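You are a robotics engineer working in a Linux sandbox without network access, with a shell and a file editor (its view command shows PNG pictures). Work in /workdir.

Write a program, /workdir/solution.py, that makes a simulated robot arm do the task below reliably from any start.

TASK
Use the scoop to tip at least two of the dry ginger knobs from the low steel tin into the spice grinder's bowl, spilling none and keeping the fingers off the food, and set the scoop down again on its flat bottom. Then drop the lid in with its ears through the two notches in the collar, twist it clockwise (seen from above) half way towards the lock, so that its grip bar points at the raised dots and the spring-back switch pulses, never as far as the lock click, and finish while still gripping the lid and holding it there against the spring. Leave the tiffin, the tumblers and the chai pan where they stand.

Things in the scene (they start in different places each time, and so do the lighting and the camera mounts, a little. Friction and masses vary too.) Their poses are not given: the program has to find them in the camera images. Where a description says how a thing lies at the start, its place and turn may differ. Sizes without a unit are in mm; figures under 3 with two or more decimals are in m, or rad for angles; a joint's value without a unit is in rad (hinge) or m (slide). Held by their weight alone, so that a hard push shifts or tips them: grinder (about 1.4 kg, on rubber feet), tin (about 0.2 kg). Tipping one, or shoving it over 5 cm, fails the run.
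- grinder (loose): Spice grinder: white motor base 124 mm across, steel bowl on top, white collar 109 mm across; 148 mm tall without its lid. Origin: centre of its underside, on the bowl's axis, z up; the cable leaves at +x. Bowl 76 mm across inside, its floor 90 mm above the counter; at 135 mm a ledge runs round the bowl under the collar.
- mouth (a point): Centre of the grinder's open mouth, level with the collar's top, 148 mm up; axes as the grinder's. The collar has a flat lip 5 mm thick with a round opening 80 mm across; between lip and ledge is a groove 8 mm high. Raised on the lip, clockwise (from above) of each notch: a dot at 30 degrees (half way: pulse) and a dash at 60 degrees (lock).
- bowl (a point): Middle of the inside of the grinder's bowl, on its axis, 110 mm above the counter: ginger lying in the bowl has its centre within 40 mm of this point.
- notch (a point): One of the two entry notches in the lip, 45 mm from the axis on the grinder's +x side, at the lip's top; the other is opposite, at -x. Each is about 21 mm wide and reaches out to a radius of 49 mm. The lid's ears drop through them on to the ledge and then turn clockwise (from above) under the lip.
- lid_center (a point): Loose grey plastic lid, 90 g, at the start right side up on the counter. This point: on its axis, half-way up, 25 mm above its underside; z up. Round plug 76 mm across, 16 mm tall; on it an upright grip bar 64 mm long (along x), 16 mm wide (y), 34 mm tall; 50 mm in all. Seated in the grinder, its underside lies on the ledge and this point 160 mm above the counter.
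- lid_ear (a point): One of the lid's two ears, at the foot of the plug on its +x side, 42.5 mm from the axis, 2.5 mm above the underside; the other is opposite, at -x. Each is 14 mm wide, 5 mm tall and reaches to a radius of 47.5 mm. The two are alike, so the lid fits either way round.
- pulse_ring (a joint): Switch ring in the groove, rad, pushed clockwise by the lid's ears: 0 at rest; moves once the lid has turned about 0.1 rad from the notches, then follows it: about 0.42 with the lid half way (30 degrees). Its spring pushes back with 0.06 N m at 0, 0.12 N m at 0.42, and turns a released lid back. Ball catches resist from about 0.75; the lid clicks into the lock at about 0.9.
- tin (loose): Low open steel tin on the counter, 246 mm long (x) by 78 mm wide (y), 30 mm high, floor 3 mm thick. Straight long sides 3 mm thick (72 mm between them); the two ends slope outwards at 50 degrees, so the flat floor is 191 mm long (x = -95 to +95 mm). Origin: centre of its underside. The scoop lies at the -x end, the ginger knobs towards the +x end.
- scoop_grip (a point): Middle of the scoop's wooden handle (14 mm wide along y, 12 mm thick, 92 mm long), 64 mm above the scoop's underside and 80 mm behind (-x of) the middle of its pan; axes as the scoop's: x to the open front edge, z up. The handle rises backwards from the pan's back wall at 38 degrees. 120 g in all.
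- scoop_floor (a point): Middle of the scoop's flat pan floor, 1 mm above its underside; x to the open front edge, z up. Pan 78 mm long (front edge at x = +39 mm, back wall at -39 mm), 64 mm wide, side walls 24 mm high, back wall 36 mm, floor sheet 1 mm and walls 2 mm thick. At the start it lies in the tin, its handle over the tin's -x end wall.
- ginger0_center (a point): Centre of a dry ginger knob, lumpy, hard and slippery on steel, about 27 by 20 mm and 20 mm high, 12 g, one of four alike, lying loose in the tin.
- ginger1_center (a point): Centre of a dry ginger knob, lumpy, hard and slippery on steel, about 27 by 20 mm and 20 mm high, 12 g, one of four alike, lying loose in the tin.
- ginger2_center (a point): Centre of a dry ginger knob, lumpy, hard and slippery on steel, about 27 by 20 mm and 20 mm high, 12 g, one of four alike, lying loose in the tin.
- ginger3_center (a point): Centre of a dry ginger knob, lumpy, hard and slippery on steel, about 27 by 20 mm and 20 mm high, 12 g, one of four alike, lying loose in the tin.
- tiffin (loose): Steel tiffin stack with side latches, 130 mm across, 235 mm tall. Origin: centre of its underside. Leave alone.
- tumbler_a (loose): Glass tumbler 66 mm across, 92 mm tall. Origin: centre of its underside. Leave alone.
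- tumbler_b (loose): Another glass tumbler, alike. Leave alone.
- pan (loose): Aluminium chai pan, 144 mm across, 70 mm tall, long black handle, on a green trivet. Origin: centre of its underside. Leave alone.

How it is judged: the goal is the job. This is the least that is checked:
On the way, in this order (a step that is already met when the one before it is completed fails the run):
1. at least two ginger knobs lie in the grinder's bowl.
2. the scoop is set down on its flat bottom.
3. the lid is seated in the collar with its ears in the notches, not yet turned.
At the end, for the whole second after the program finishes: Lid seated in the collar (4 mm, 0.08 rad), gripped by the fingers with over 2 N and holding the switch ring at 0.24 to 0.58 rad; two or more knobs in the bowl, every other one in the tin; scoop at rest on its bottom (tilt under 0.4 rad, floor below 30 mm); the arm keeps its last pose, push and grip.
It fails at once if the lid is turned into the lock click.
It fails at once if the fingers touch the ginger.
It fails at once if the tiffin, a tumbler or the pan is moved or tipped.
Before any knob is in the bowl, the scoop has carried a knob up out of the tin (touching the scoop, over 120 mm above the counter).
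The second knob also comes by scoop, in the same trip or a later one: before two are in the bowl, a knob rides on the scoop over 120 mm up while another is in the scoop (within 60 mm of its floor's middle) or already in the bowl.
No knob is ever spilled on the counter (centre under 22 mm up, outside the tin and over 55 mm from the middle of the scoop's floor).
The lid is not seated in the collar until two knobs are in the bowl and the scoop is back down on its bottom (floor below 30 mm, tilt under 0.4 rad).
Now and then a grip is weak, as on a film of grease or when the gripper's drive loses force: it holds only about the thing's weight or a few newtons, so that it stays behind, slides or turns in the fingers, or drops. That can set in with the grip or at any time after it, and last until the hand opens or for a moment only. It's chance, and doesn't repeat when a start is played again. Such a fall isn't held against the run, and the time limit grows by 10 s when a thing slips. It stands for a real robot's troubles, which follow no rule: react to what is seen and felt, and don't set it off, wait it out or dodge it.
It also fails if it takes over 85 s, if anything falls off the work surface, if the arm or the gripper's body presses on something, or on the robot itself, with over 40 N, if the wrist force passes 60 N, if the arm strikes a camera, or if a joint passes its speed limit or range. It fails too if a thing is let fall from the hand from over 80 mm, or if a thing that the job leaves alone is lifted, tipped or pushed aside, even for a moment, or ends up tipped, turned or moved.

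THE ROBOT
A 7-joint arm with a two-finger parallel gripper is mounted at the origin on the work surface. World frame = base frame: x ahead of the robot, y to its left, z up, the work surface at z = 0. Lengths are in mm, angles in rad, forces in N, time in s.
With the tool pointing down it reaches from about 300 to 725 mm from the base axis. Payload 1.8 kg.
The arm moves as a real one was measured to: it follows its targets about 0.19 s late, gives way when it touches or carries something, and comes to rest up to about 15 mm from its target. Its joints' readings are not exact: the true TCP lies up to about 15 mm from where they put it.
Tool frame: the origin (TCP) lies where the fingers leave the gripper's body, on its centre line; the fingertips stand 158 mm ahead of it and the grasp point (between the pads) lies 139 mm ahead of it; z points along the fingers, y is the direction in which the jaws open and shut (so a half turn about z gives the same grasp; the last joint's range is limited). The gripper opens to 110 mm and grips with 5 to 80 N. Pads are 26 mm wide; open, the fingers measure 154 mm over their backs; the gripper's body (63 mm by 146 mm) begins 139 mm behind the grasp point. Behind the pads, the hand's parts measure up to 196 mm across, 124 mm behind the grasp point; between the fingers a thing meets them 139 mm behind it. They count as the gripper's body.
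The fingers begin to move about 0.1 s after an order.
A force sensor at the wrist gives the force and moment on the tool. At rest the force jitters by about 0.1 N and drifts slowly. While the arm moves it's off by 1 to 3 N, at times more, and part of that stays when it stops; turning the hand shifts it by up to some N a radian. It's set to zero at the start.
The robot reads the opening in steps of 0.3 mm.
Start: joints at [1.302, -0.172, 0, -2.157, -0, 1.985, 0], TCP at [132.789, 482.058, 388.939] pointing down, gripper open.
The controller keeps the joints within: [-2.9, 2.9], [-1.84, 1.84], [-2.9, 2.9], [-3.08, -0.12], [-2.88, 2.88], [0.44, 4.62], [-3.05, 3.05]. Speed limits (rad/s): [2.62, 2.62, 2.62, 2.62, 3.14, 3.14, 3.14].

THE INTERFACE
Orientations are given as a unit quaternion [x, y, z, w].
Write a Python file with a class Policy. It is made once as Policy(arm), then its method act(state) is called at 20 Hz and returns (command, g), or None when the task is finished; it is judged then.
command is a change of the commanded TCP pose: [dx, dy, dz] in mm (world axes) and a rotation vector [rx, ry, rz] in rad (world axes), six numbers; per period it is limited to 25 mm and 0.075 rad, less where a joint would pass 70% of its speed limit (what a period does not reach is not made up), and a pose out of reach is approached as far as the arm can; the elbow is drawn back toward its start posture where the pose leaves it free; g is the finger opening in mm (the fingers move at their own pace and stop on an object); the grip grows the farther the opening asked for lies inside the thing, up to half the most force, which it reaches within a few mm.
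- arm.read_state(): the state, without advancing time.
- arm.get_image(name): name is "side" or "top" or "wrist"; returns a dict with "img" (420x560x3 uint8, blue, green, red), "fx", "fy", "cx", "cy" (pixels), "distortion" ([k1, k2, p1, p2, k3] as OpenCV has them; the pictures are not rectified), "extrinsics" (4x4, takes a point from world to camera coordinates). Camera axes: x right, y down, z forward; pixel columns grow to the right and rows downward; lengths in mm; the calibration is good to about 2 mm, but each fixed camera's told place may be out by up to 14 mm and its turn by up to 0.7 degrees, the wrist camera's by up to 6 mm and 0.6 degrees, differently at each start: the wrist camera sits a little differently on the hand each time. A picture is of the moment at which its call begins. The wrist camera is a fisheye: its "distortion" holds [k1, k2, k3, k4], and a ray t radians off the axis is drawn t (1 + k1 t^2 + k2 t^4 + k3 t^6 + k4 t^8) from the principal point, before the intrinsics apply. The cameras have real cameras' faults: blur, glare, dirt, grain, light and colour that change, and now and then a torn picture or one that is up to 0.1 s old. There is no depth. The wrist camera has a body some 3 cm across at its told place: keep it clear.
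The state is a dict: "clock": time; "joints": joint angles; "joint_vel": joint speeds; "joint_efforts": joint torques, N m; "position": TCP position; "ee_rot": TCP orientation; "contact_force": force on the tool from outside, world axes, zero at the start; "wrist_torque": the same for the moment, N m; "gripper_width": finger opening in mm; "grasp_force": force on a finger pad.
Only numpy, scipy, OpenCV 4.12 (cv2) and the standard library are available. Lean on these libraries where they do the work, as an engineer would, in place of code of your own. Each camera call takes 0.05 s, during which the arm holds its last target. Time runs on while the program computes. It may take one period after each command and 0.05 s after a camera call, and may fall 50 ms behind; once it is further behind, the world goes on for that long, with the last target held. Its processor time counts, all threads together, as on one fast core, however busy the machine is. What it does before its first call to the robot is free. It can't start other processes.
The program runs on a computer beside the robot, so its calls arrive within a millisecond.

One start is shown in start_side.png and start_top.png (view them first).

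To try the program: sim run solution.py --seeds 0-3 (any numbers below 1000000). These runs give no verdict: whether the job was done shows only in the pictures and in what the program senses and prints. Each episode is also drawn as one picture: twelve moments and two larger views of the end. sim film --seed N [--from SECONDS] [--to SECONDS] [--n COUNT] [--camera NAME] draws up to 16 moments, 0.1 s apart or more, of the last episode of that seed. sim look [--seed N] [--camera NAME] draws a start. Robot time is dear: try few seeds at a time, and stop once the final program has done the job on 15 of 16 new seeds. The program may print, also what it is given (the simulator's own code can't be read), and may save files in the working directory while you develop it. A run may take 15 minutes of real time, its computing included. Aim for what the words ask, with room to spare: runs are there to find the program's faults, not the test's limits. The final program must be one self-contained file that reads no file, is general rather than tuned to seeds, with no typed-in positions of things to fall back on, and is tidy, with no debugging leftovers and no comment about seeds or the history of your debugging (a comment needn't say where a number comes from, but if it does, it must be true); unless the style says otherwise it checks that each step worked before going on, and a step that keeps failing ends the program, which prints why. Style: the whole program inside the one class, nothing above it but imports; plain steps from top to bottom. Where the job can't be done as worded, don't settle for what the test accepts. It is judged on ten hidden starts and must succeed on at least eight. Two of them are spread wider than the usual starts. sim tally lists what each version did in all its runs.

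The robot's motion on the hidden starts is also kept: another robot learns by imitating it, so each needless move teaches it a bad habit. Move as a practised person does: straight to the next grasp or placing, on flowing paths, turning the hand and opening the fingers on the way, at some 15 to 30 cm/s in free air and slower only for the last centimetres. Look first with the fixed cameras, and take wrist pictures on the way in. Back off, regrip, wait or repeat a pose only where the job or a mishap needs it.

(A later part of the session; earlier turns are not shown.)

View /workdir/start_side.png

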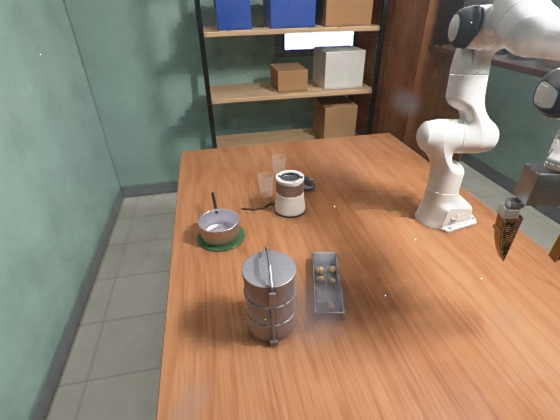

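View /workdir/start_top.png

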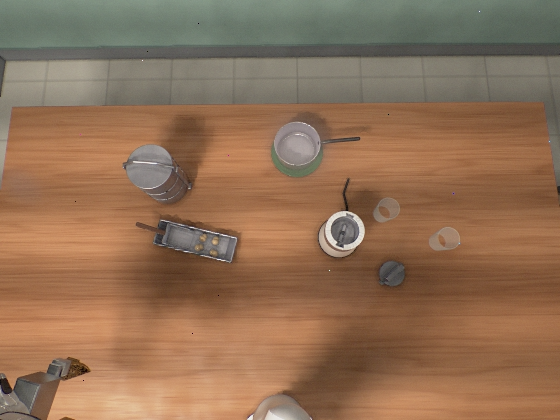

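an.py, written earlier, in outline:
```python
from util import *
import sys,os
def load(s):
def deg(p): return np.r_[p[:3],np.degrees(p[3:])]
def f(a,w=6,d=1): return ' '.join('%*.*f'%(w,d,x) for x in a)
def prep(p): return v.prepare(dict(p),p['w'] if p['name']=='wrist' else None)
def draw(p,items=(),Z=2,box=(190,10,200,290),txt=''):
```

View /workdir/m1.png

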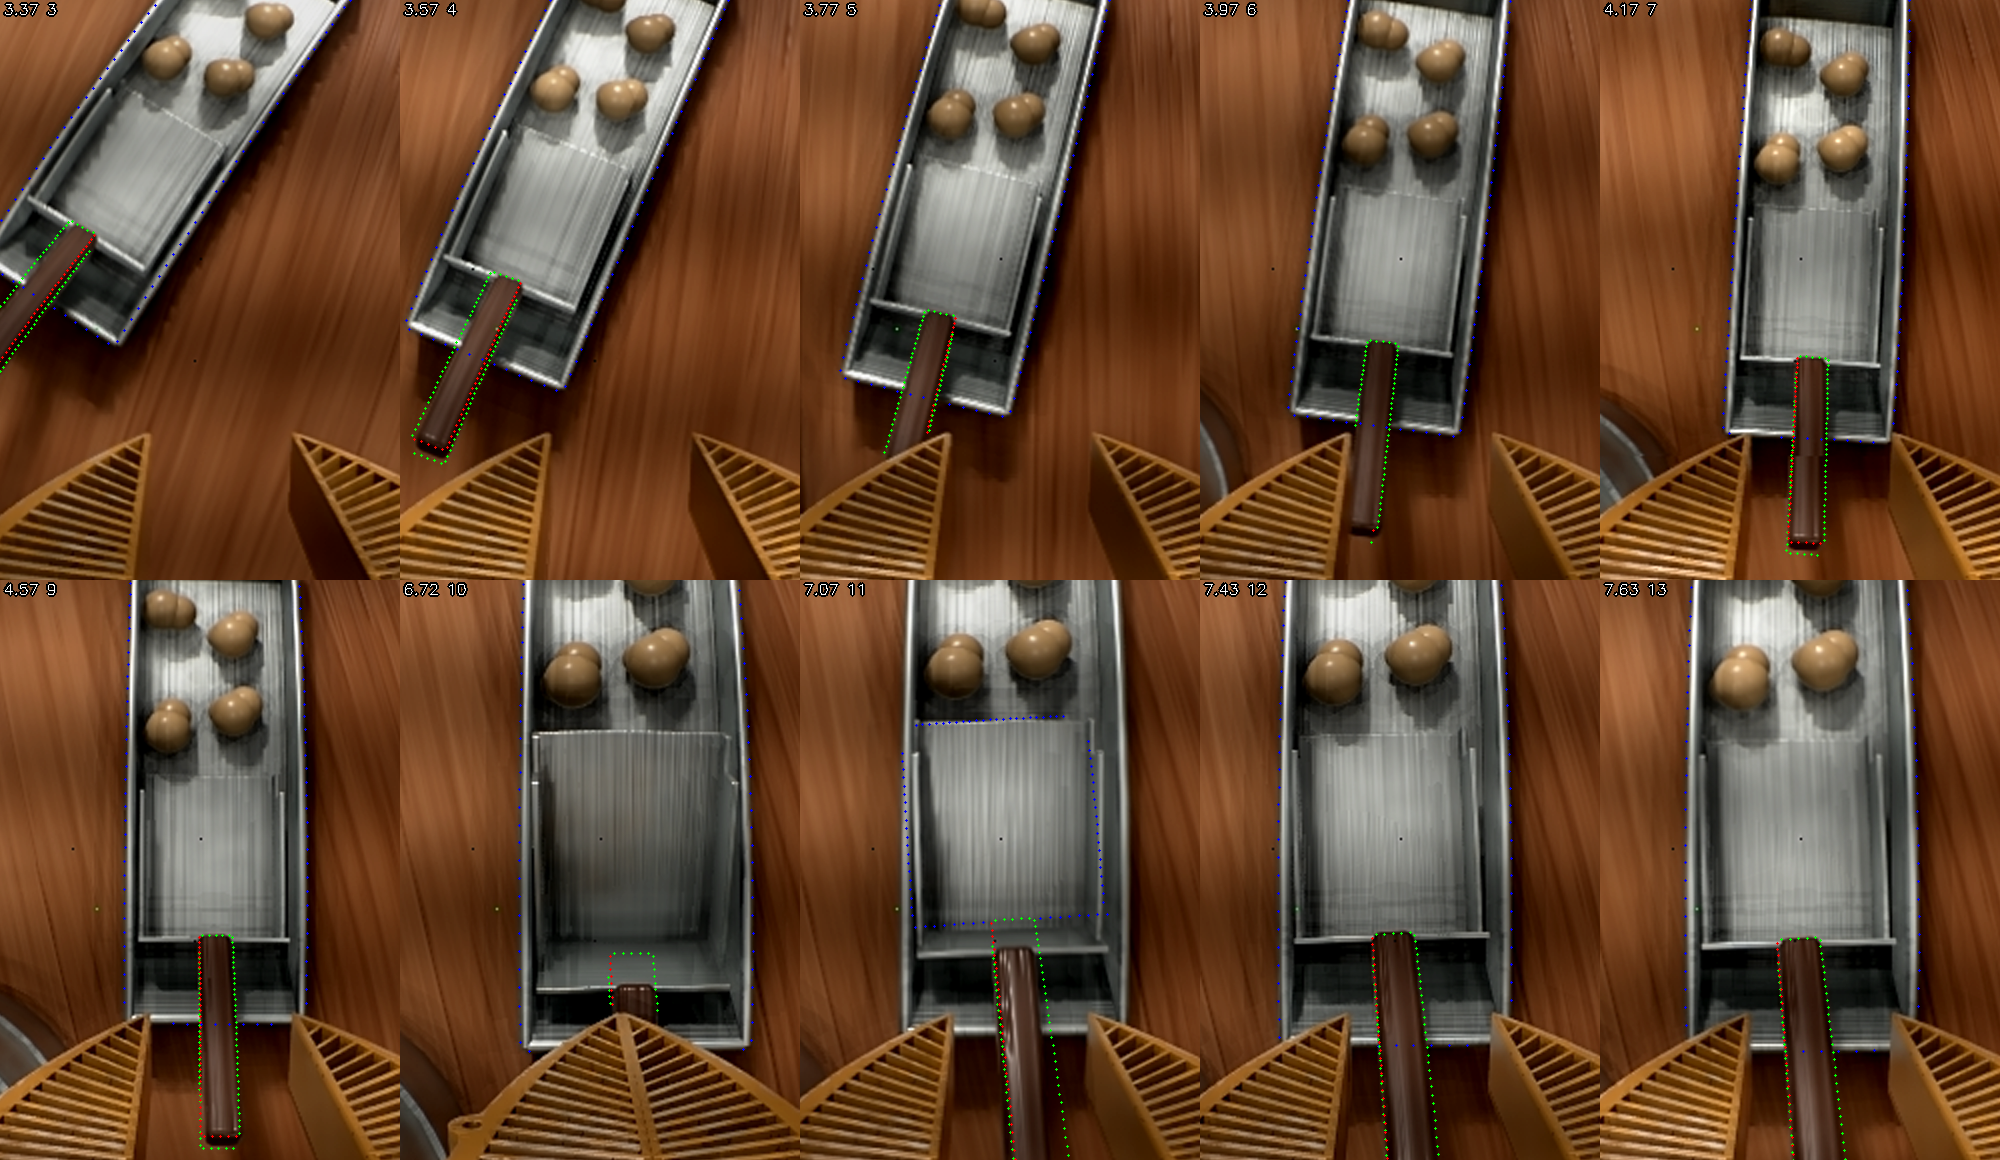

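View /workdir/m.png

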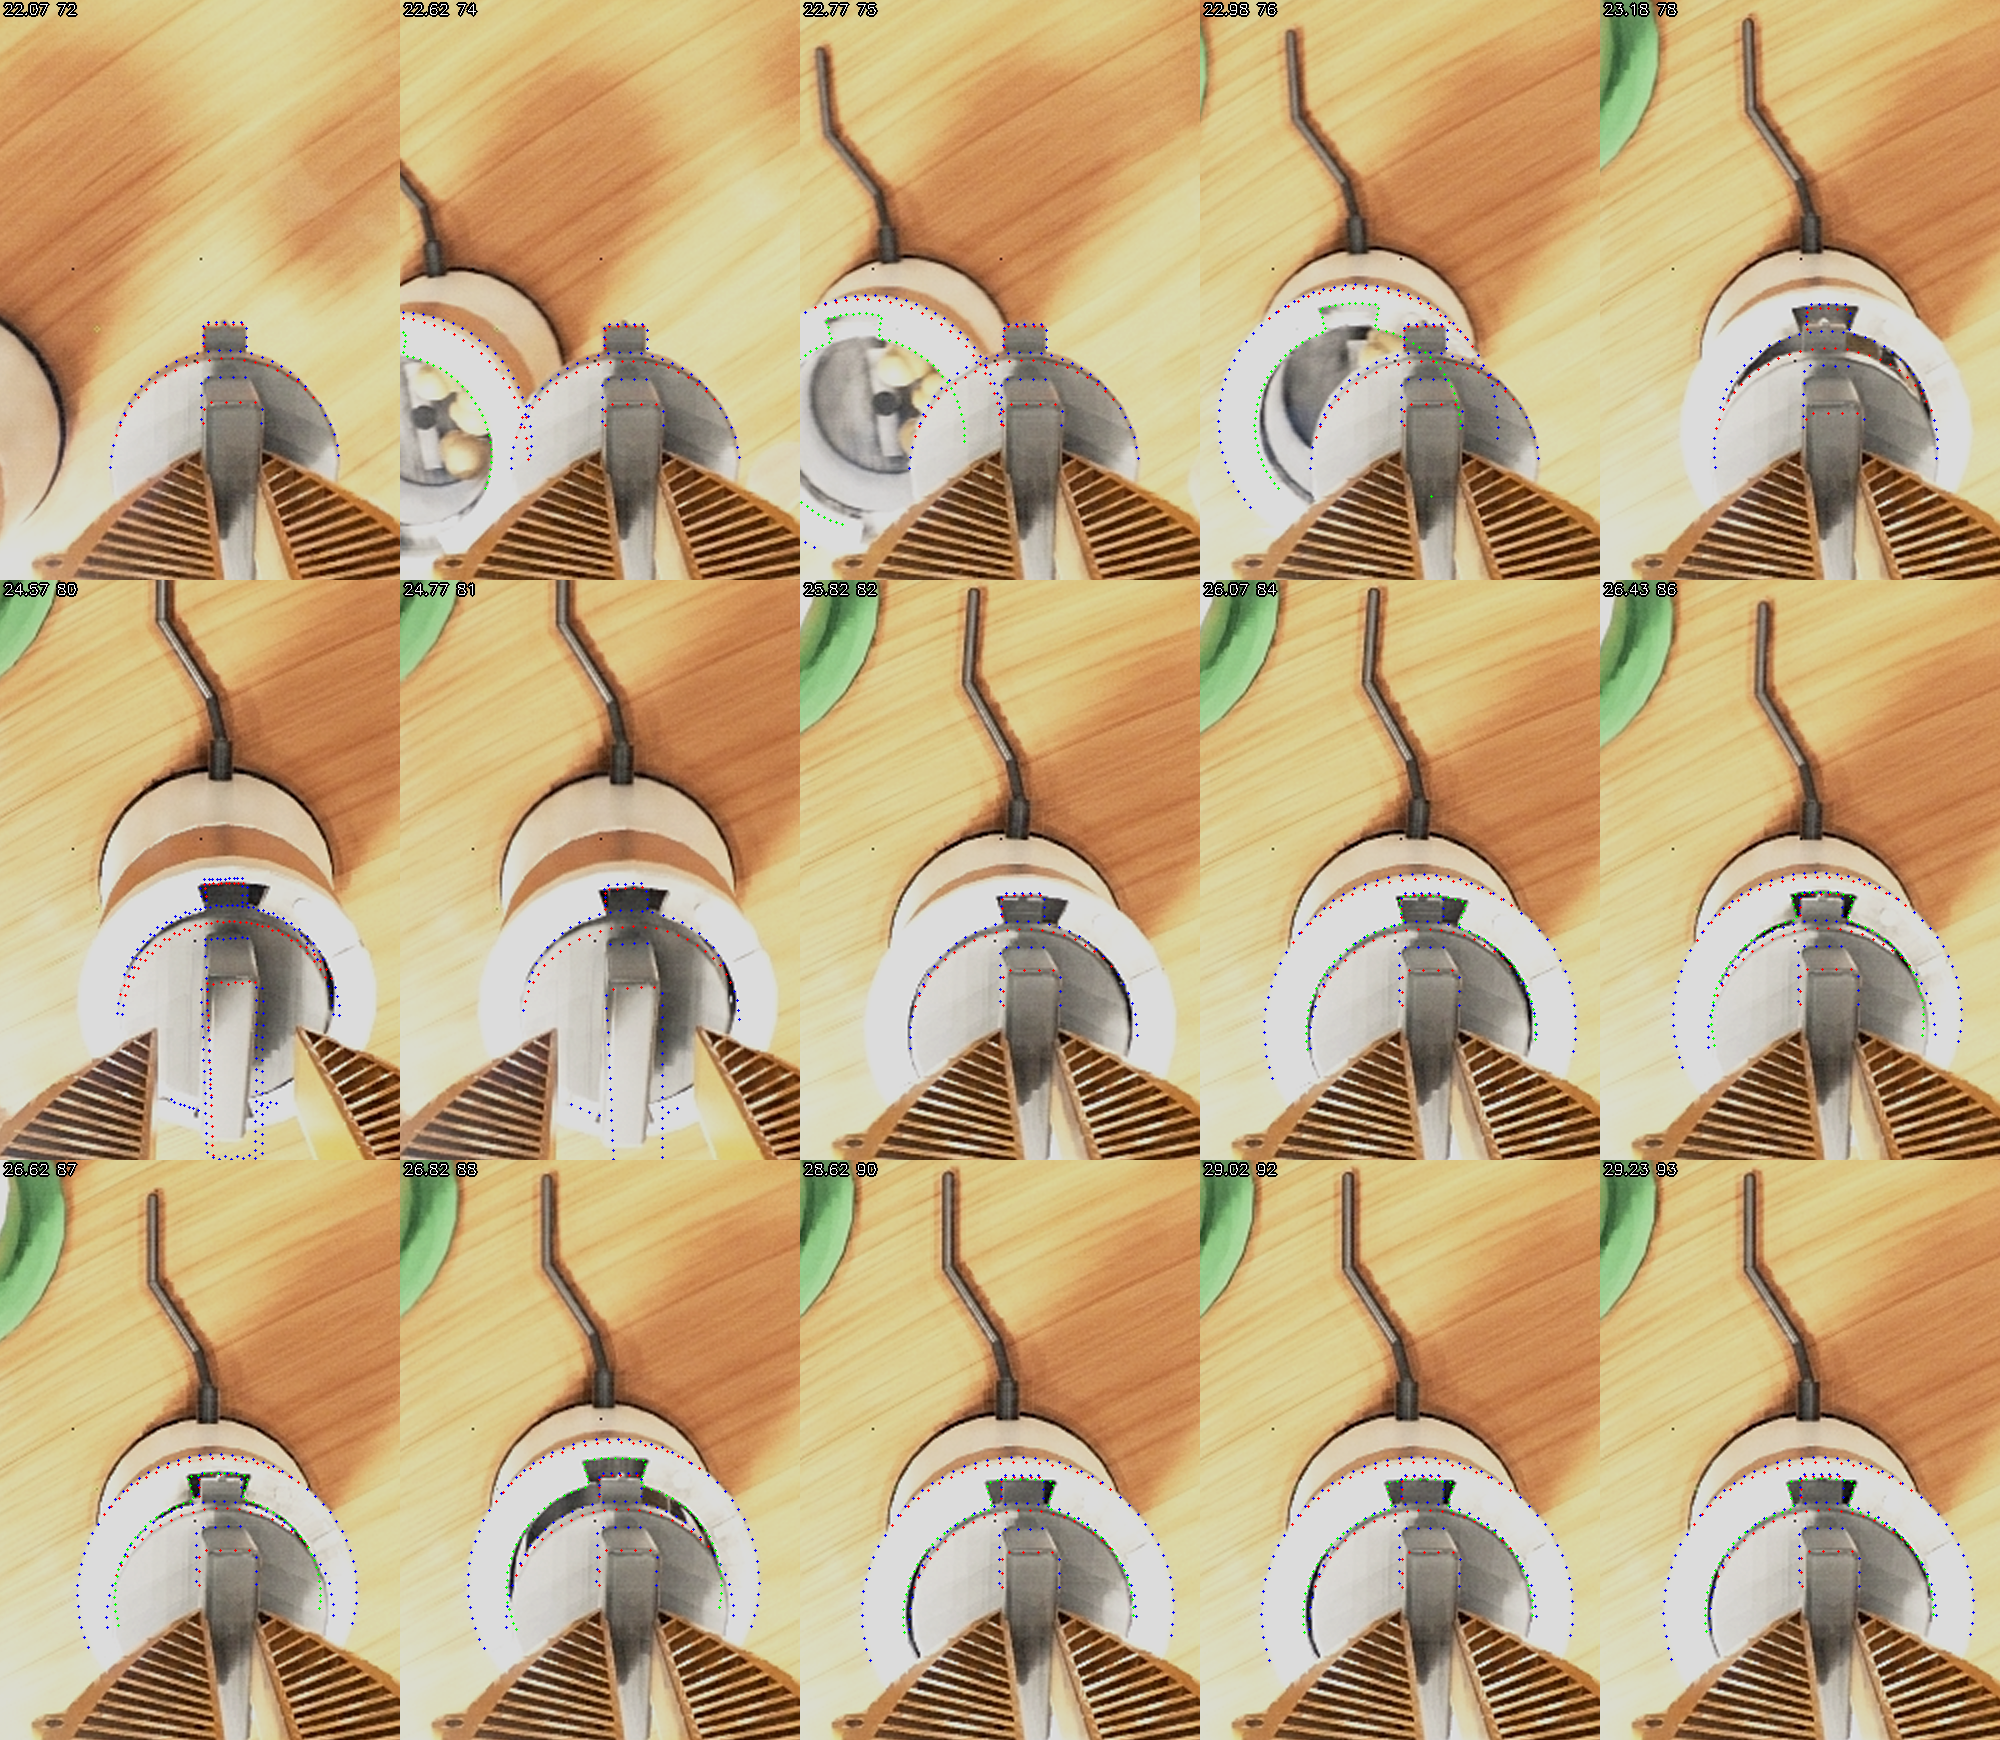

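```bash
cd /workdir; sim film --seed 12 --from 4.4 --to 6.6 --n 4 --camera side; sim film --seed 12 --from 4.4 --to 6.6 --n 4 --camera top; python3 an.py log 13 8.6 10.2 2; python3 an.py log 8 6 12.5 2 | cut -c1-25,26-68,135-; python3 an.py log 8 28.5 33 3;  python3 - <<'E'
from an import *
for s in (0,8,9,10,11,12,13,14):
    L,P,F=load(s);p=P[-1];h=v.pose_of(prep(p)['hand']@p['grip']);G=p['poses']['grinder']
    i0=[i for i,q in enumerate(P) if q['held']=='lid'][0];h0=v.pose_of(prep(P[i0])['hand']);h1=v.pose_of(prep(p)['hand'])
    print(s,f(deg(h-G)),'hand rise %.1f'%(h1[2]-h0[2]),'grip',f(deg(v.pose_of(p['grip']))),'F',f(L[-1]['contact_force']-L[-50]['contact_force']))
E
python3 an.py pics 13 8 10.5 10
```

View /workdir/m.png

```text
picture: /workdir/pics/part_0_12.png
picture: /workdir/pics/part_1_12.png
 8.71 scoop_up            588.2  184.4   69.4 -109.6  -23.8   -0.5 |e  3.3  7.9 -0.0  0.2  0.6  0.4 |t  3.5  0.5  0.2  0.2 |F  1.6 -1.3  1.4  0.10 -0.37 -0.04 |11.7 39.9
 8.86 scoop_up            589.2  188.9   69.7 -109.4  -23.7   -0.4 |e  2.8  4.7 -0.5  0.0 -0.0  0.3 |t  4.4  2.0  0.1  0.2 |F  0.9 -1.1  0.8  0.44 -0.21 -0.15 |11.7 39.9
 9.01 scoop_up            593.1  192.6   70.5 -109.3  -25.6   -0.4 |e -0.1  3.8 -2.1 -0.1 -0.5  0.3 |t  4.6  2.8 -0.3  0.1 |F  2.1 -0.7 -0.7  1.01 -0.52 -0.06 |11.7 39.9
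 9.11 scoop_up            597.0  198.3   67.6 -109.2  -27.5   -0.3 |e -3.3  0.2 -0.1 -0.3 -1.1  0.2 |t  4.3  3.0 -0.4  0.0 |F  2.0 -0.7 -1.3  1.39 -0.71 -0.04 |11.7 39.9
 9.26 pour                598.3  197.0   71.7 -110.6  -32.1    0.2 |e -3.4  4.6 -5.8  1.1 -0.8 -0.2 |t  3.6  3.7 -1.2 -0.2 |F -2.3 -6.1  7.5  0.03 -0.37 -0.76 |11.7 39.9
 9.41 pour                598.8  195.9   79.6 -111.4  -35.6    0.7 |e -3.2  7.8 -14.6  2.0 -1.1 -0.7 |t  2.6  5.5 -3.0 -0.5 |F -3.3 -7.3 13.3 -0.49 -0.48 -0.92 |11.7 39.9
 9.51 pour                598.9  197.3   83.5 -111.6  -37.0    1.3 |e -3.3  6.9 -16.7  2.3 -1.1 -1.3 |t  2.0  6.5 -4.0 -0.7 |F -1.0 -7.0 10.9 -0.16 -0.74 -0.62 |11.7 39.9
 9.61 pour                597.2  200.6   86.1 -110.8  -37.5    1.3 |e -1.9  3.6 -12.3  1.6 -1.3 -1.3 |t  1.7  7.1 -4.7 -0.9 |F  0.7 -3.7  5.0  0.70 -0.84 -0.31 |11.7 39.9
 9.76 pour                591.8  205.8   91.6 -108.6  -38.1   -0.1 |e  2.8 -2.6  3.1 -0.5 -0.8  0.1 |t  1.9  6.9 -4.8 -1.0 |F  1.2 -0.7 -1.2  1.52 -0.66 -0.22 |11.7 39.9
 9.86 pour                590.5  207.7   97.4 -107.9  -38.2   -0.6 |e  3.8 -5.4 13.7 -1.2 -0.6  0.6 |t  2.2  6.6 -4.4 -1.0 |F  1.4  0.1 -3.1  1.87 -0.76 -0.20 |11.7 39.9
10.01 pour                591.9  205.0  123.0 -107.6  -38.2   -0.6 |e  1.9 -4.8 18.7 -1.4 -0.2  0.6 |t  2.5  6.1 -3.7 -1.0 |F  2.0  1.4 -2.4  1.75 -0.80 -0.03 |11.7 39.9
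10.11 pour                593.6  202.9  145.8 -107.7  -37.6   -0.4 |e  0.9 -5.7 16.4 -1.3 -0.4  0.4 |t  2.5  5.7 -3.3 -1.1 |F  2.1  1.1 -1.8  1.88 -0.75 -0.10 |11.7 39.9
 6.08 scoop_up            535.4  212.6   77.4  -95.1  -12.8   -0.2 |0  0.2  0.77 -0.23  0.02 |11.7 39.7
 6.23 scoop_up            533.4  200.2   77.3  -94.9  -13.0   -0.0 |4 -0.2  0.75 -0.19  0.01 |11.7 39.7
 6.38 scoop_up            531.6  185.7   76.4  -94.8  -13.3    0.1 |5 -0.6  0.80 -0.18  0.01 |12.8 11.8
 6.48 scoop_up            530.9  175.7   76.1  -94.8  -13.4    0.1 |8 -0.3  0.82 -0.20  0.01 |13.1 9.6
 6.63 scoop_up            530.4  161.6   76.4  -94.9  -13.4   -0.0 |0 -0.6  0.70 -0.20  0.02 |13.1 9.6
 6.78 recover_scoop/lay_  530.3  152.1   76.9  -94.9  -13.3   -0.0 |2 -0.2  0.83 -0.28  0.04 |10.9 40.0
 6.88 recover_scoop/lay_  530.0  148.4   77.0  -95.0  -13.4   -0.0 |9 -0.7  0.68 -0.15  0.01 |10.9 40.0
 6.98 recover_scoop/lay_  529.9  148.1   76.9  -94.8  -13.6    0.0 |0 -1.3  0.63 -0.38  0.09 |10.9 40.0
 7.08 recover_scoop/lay_  528.6  149.3   76.2  -94.6  -14.0   -0.1 |9 -1.8  0.59 -0.30  0.06 |10.9 40.0
 7.18 recover_scoop/lay_  526.9  152.9   75.1  -94.3  -14.4   -0.3 |8 -1.2  0.58 -0.23  0.03 |10.9 40.0
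 7.28 recover_scoop/lay_  525.9  157.4   74.2  -94.1  -14.7   -0.3 |0 -2.3  0.56 -0.30  0.08 |10.9 40.0
 7.38 recover_scoop/lay_  525.9  160.2   73.9  -94.0  -14.8   -0.2 |1 -1.7  0.62 -0.18 -0.01 |10.9 40.0
 7.48 recover_scoop/rele  526.4  160.8   74.1  -94.0  -14.9   -0.2 |1 -1.1  0.67 -0.12 -0.04 |10.9 40.0
 7.58 recover_scoop/rele  527.0  160.9   74.4  -94.0  -14.9   -0.2 |9 -1.2  0.69 -0.15 -0.02 |10.9 40.0
 7.68 recover_scoop/rele  527.8  161.1   74.9  -94.0  -14.9   -0.1 |1 -0.4  0.61 -0.18  0.02 |34.5 0.0
 7.78 grip_scoop/reach    528.8  161.2   75.7  -94.0  -14.9   -0.0 |6 -0.3  0.61 -0.18  0.02 |43.0 0.0
 7.98 grip_scoop/reach    529.6  160.7   76.3  -94.1  -14.9    0.0 |4 -0.2  0.60 -0.17  0.02 |44.1 0.0
 8.08 grip_scoop/reach    529.6  160.3   75.9  -94.1  -15.0    0.0 |9 -0.3  0.60 -0.17  0.02 |44.1 0.0
 8.23 grip_scoop/reach/s  529.2  160.7   74.7  -94.3  -15.2   -0.0 |1 -0.2  0.61 -0.17  0.01 |44.1 0.0
 8.33 grip_scoop/reach/s  529.0  161.9   74.0  -94.3  -15.3   -0.0 |1 -0.1  0.60 -0.17  0.02 |44.1 0.0
 8.43 grip_scoop/reach/s  528.7  163.5   73.6  -94.4  -15.4   -0.0 |6 -0.5  0.63 -0.18  0.02 |44.1 0.0
 8.53 grip_scoop/reach/s  528.5  164.8   73.5  -94.4  -15.4    0.0 |6 -0.5  0.65 -0.17  0.01 |44.1 0.0
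 8.63 grip_scoop/close_o  528.5  165.3   73.6  -94.4  -15.5    0.0 |5 -0.2  0.64 -0.17  0.01 |44.1 0.0
 8.73 grip_scoop/close_o  528.6  165.2   73.8  -94.4  -15.5    0.1 |3 -0.4  0.62 -0.17  0.01 |34.8 0.0
 8.83 scoop_up            528.6  165.1   73.8  -94.4  -15.5    0.1 |6 -0.9  0.73 -0.17 -0.00 |10.9 40.0
 9.03 scoop_up            528.5  165.2   73.8  -94.4  -15.5    0.1 |6 -0.7  0.68 -0.16 -0.00 |10.9 40.0
 9.13 scoop_up            528.6  165.1   73.8  -94.4  -15.5    0.1 |4 -0.6  0.73 -0.01 -0.05 |10.9 40.0
 9.28 scoop_up            529.3  164.9   74.0  -94.7  -15.3    0.0 |3 -0.4  0.78  0.01 -0.10 |10.9 40.0
 9.38 scoop_up            530.0  164.7   74.3  -95.0  -15.0   -0.0 |4 -0.3  0.60 -0.03 -0.08 |10.9 40.0
 9.53 scoop_up            531.1  164.6   74.6  -95.2  -14.7   -0.0 |7 -1.1  0.66 -0.05 -0.05 |13.1 8.3
 9.68 scoop_up            532.7  164.0   74.6  -95.1  -14.5    0.1 |0 -0.4  0.78 -0.01 -0.08 |13.3 7.5
 9.78 recover_scoop/lay_  533.1  162.8   74.4  -95.1  -14.3    0.2 |4 -0.4  0.86 -0.06 -0.07 |13.3 7.5
 9.93 recover_scoop/lay_  532.4  157.6   74.3  -95.0  -14.2    0.1 |2 -0.3  0.76 -0.13 -0.02 |13.1 7.5
10.03 recover_scoop/lay_  532.5  155.0   74.6  -95.1  -14.3    0.1 |1 -0.8  0.71 -0.05 -0.04 |13.1 7.5
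10.13 recover_scoop/lay_  531.7  154.5   74.8  -94.6  -14.8    0.1 |2 -0.7  0.55 -0.22  0.02 |13.1 7.5
10.23 recover_scoop/lay_  530.3  156.0   74.7  -94.0  -15.5    0.0 |2 -0.5  0.37 -0.28  0.07 |13.1 7.5
10.33 recover_scoop/lay_  529.2  159.9   74.4  -93.4  -16.1    0.1 |8 -1.0  0.43 -0.27  0.06 |13.1 7.5
10.43 recover_scoop/lay_  528.4  164.3   73.8  -93.1  -16.3    0.1 |3 -0.6  0.52 -0.26  0.06 |13.1 7.5
10.53 recover_scoop/lay_  528.1  166.5   73.5  -93.0  -16.4    0.1 |2 -0.9  0.53 -0.23  0.05 |13.1 7.5
10.63 recover_scoop/rele  528.3  166.6   73.6  -93.0  -16.5    0.1 |8 -0.4  0.49 -0.18  0.03 |13.1 7.5
10.73 recover_scoop/rele  528.5  166.6   73.9  -93.0  -16.5    0.1 |4 -0.4  0.69 -0.13 -0.00 |22.3 0.0
10.83 recover_scoop/rele  529.2  166.9   74.2  -93.0  -16.5    0.1 |3 -0.4  0.70 -0.16  0.01 |41.1 0.0
10.98 grip_scoop/reach    529.7  167.1   74.3  -93.1  -16.5    0.2 |2 -0.6  0.67 -0.16  0.01 |43.8 0.0
11.13 grip_scoop/reach    529.8  167.1   74.1  -93.1  -16.5    0.2 |0 -0.6  0.66 -0.15  0.01 |44.1 0.0
11.28 grip_scoop/reach/s  530.0  166.4   74.1  -93.1  -16.5    0.2 |6 -0.1  0.68 -0.15  0.02 |44.1 0.0
11.38 grip_scoop/reach/s  530.4  165.4   74.1  -93.2  -16.5    0.2 |9 -0.7  0.66 -0.12  0.00 |44.1 0.0
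11.48 grip_scoop/reach/s  531.8  165.1   74.0  -93.1  -16.3    0.3 |1 -0.9  0.65 -0.17  0.02 |44.1 0.0
11.58 grip_scoop/reach/s  532.4  165.3   73.6  -93.0  -16.0    0.2 |1 -0.5  0.64 -0.17  0.02 |44.1 0.0
11.68 grip_scoop/reach/s  532.1  165.8   73.1  -93.0  -15.9    0.2 |1 -0.4  0.63 -0.16  0.01 |44.1 0.0
11.78 grip_scoop/reach/s  531.4  166.7   72.7  -92.9  -15.8    0.1 |1 -0.2  0.64 -0.15  0.01 |44.1 0.0
11.88 grip_scoop/close_o  530.7  167.6   72.3  -92.8  -15.8    0.1 |3 -0.3  0.65 -0.15  0.00 |44.1 0.0
11.98 grip_scoop/close_o  530.2  168.2   72.0  -92.8  -15.8    0.0 |4 -0.4  0.65 -0.15  0.01 |44.1 0.0
12.08 grip_scoop/close_o  530.1  168.3   71.9  -92.7  -15.7    0.0 |2 -0.6  0.64 -0.15  0.01 |18.0 0.0
12.23 scoop_up            529.8  168.3   71.8  -92.8  -15.7   -0.0 |4 -1.0  0.72 -0.15  0.00 |11.2 40.0
12.38 scoop_up            529.6  168.3   71.9  -92.8  -15.7   -0.0 |9 -0.9  0.64 -0.20  0.03 |11.2 40.0
28.53 seat_lid            470.2 -141.1  223.9    9.1   -0.1    0.8 |e  1.7 -2.8 -3.4  0.5 -0.0 -0.0 |t -0.8 -1.1  5.3 -0.2 |F  0.2  2.1 -1.6  0.03  0.01 -0.03 |13.9 40.0
28.73 seat_lid            457.9 -124.9  217.3   14.1   -0.1    0.7 |e  2.8 -3.0 -3.4 -0.1 -0.0  0.0 |t  0.0 -2.2  3.9 -0.2 |F -1.7  1.9 -0.9  0.08  0.09 -0.02 |13.9 40.0
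28.93 seat_lid            455.2 -123.5  206.3   15.5   -0.0    0.7 |e  2.4 -0.9 -0.5 -0.2 -0.1  0.0 |t  1.1 -2.7  3.2 -0.2 |F -0.2  1.4 -0.8 -0.07  0.00 -0.03 |13.9 40.0
29.13 seat_lid/settle     455.0 -123.5  201.3   16.1    0.1    0.7 |e  1.8 -0.6  0.9 -0.3 -0.1 -0.0 |t  2.1 -3.0  3.5 -0.3 |F -0.7  1.7 -1.2 -0.06 -0.03 -0.02 |13.9 40.0
29.28 seat_lid/settle     455.0 -123.5  201.3   16.5    0.1    0.7 |e  1.6 -0.4  0.8 -0.3 -0.1  0.0 |t  2.7 -3.2  3.7 -0.3 |F -0.5  1.4 -0.8 -0.05 -0.05 -0.02 |13.9 40.0
29.43 seat_lid/settle     455.0 -123.5  201.3   16.6    0.1    0.7 |e  1.5 -0.2  0.9 -0.2 -0.1  0.0 |t  3.3 -3.3  4.0 -0.4 |F -0.6  1.6 -0.8 -0.05 -0.05 -0.02 |13.9 40.0
29.58 seat_lid/settle     455.0 -123.5  201.3   16.7    0.1    0.7 |e  1.5 -0.1  0.9 -0.1 -0.1  0.0 |t  3.8 -3.3  4.4 -0.4 |F -0.7  1.6 -0.9 -0.04 -0.04 -0.02 |13.9 40.0
29.73 seat_lid/settle     455.0 -123.5  201.3   16.7    0.1    0.7 |e  1.5 -0.1  0.9 -0.1 -0.1  0.0 |t  4.4 -3.4  4.7 -0.5 |F -0.7  1.5 -0.9 -0.04 -0.04 -0.03 |13.9 40.0
29.88 seat_lid/press      455.0 -123.5  201.3   16.7    0.1    0.7 |e  1.4 -0.1  0.8 -0.1 -0.1  0.0 |t  4.9 -3.4  4.8 -0.5 |F -0.8  1.5 -0.8 -0.05 -0.02 -0.02 |13.9 40.0
30.03 seat_lid/press      455.6 -123.6  201.4   16.7   -0.0    0.7 |e  0.9  0.0  0.4 -0.1 -0.0  0.1 |t  5.3 -3.4  4.8 -0.5 |F -0.8  1.3 -0.9 -0.04 -0.01 -0.02 |13.9 40.0
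30.18 seat_lid/press      457.1 -124.1  201.3   16.7   -0.2    0.6 |e -0.7  0.5 -1.1 -0.1  0.2  0.2 |t  5.3 -3.3  4.8 -0.5 |F -0.9  1.7 -0.4 -0.05 -0.01 -0.02 |13.9 40.0
30.33 seat_lid/press      458.2 -124.4  197.9   16.7   -0.1    0.6 |e -1.7  0.8 -1.5 -0.1  0.1  0.2 |t  4.8 -3.1  4.8 -0.4 |F -1.2  1.8 -0.3 -0.05 -0.01 -0.03 |13.9 40.0
30.48 seat_lid/press      459.1 -124.8  191.8   16.7    0.1    0.7 |e -2.6  1.2 -0.7 -0.1 -0.1  0.1 |t  4.0 -2.7  4.8 -0.4 |F -2.5  2.3  4.1  0.17  0.53 -0.02 |13.9 40.0
30.73 seat_lid            458.9 -124.5  191.1   16.7    0.1    0.7 |e -2.4  0.9 -7.6 -0.1 -0.2  0.1 |t  2.5 -2.1  1.7 -0.5 |F -3.6  2.9  7.1  0.29  0.90 -0.03 |13.9 40.0
30.93 seat_lid            459.0 -124.7  191.7   16.7    0.1    0.6 |e -2.5  1.1 -4.9 -0.0 -0.1  0.1 |t  1.4 -1.7 -0.8 -0.6 |F -1.7  2.4  2.0  0.20  0.38 -0.03 |13.9 40.0
31.13 seat_lid            459.0 -124.8  192.3   16.7    0.0    0.6 |e -2.3  1.2  2.7  0.0 -0.1  0.1 |t  0.3 -1.2 -0.7 -0.6 |F -0.6  1.7 -1.1  0.01 -0.02 -0.03 |13.9 40.0
31.33 seat_lid            457.8 -125.2  194.5   16.8    0.0    0.6 |e -1.1  1.6  6.5  0.0 -0.1  0.1 |t -0.5 -0.4  2.0 -0.7 |F -0.5  0.9 -1.3 -0.05 -0.02 -0.02 |13.9 40.0
31.48 seat_lid/settle     456.6 -124.8  197.8   16.8   -0.0    0.6 |e  0.0  1.4  4.5 -0.0 -0.1  0.2 |t -0.7  0.1  4.0 -0.7 |F -0.5  1.3 -1.7 -0.05 -0.01 -0.02 |13.9 40.0
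31.63 seat_lid/settle     456.0 -124.2  200.7   16.8   -0.1    0.5 |e  0.6  0.9  1.5 -0.1  0.0  0.2 |t -0.5  0.5  4.9 -0.7 |F -0.5  1.9 -0.9 -0.04 -0.01 -0.03 |13.9 40.0
31.78 seat_lid/press      455.8 -123.9  201.9   16.9   -0.2    0.5 |e  0.7  0.6  0.3 -0.2  0.1  0.3 |t -0.2  0.8  5.0 -0.7 |F -0.5  1.6 -1.0 -0.03 -0.02 -0.02 |13.9 40.0
31.93 seat_lid/press      455.7 -124.0  201.9   16.8   -0.1    0.5 |e  0.9  0.8 -0.0 -0.2  0.1  0.3 |t  0.1  1.1  5.0 -0.7 |F -0.6  1.5 -1.3 -0.04 -0.03 -0.02 |13.9 40.0
32.08 seat_lid/press      455.6 -124.2  201.8   16.8   -0.1    0.5 |e  1.0  1.0 -1.7 -0.2  0.0  0.3 |t  0.4  1.4  5.0 -0.6 |F -0.6  1.4 -1.0 -0.05 -0.04 -0.02 |13.9 40.0
32.23 seat_lid/press      454.5 -123.9  199.4   16.8    0.0    0.6 |e  2.0  0.7 -2.9 -0.2 -0.1  0.2 |t  1.0  1.7  5.0 -0.7 |F -0.5  1.4 -0.4 -0.04 -0.01 -0.03 |13.9 40.0
32.38 seat_lid/press      454.5 -123.9  192.6   16.8    0.2    0.6 |e  2.1  0.7 -1.5 -0.2 -0.3  0.1 |t  1.7  1.9  5.0 -0.7 |F -0.8  1.3 -0.3 -0.04 -0.02 -0.02 |13.9 40.0
32.53 seat_lid/press      455.3 -124.0  184.9   16.8    0.3    0.7 |e  1.3  0.8  0.2 -0.1 -0.3  0.1 |t  2.3  2.2  5.0 -0.9 |F -0.7  1.8 -1.7 -0.05 -0.04 -0.02 |13.9 40.0
32.68 seat_lid/press      456.2 -123.8  178.8   16.7    0.2    0.8 |e  0.4  0.6  0.5 -0.1 -0.3 -0.0 |t  2.5  2.4  5.0 -1.0 |F -3.5  3.2 11.9  0.50  0.99 -0.00 |13.9 40.0
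32.88 twist_lid           456.2 -123.8  178.9   16.7    0.2    0.8 |e  0.4  0.6 -5.3 -0.1 -0.2 -0.0 |t  2.5  2.4  5.0 -1.0 |F -2.8  1.7  4.7  0.06  0.75  0.02 |13.9 40.0
0    2.3   -1.7  140.4  -30.0   -0.3    0.3 hand rise 147.4 grip    2.3   -0.4  -46.1    0.8   -0.2   -0.1 F   -2.7   -0.7    9.1
8    3.0    1.1  130.7  -30.2   -0.6    0.3 hand rise 134.6 grip   -1.0    2.3  -43.4   -0.4    0.0   -0.8 F   -1.6    0.6    5.0
9    1.4    0.2  131.8  -30.0   -0.3    0.3 hand rise 135.5 grip    0.5   -1.2  -43.2   -0.4    0.6   -0.0 F   -1.5   -0.1    4.1
10    3.7   -1.1  131.8  -29.7   -0.2    0.2 hand rise 136.1 grip    0.3    5.4  -43.3    0.4    0.0    0.0 F    2.0    1.4    2.3
11    3.3    2.0  132.4  -30.1   -0.0    0.4 hand rise 134.0 grip   -1.7   -1.3  -41.4   -0.5    0.5   -0.7 F   -2.2    1.3    6.0
12    2.0   -1.3  132.5  -30.7   -0.5    0.1 hand rise 134.5 grip   -1.1    1.7  -42.9    0.3   -0.2   -0.5 F   -1.7   -3.0    5.5
13    0.8   -0.2  131.0  -30.3    0.5    0.2 hand rise 132.3 grip   -1.4   -2.9  -43.0   -0.1   -0.3   -0.6 F   -2.9    1.4    6.0
14    1.3    0.7  133.9  -30.0   -0.0   -0.1 hand rise 134.8 grip    0.3   -0.0  -41.5    0.0   -0.6   -0.3 F   -2.6    2.4    7.4
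```

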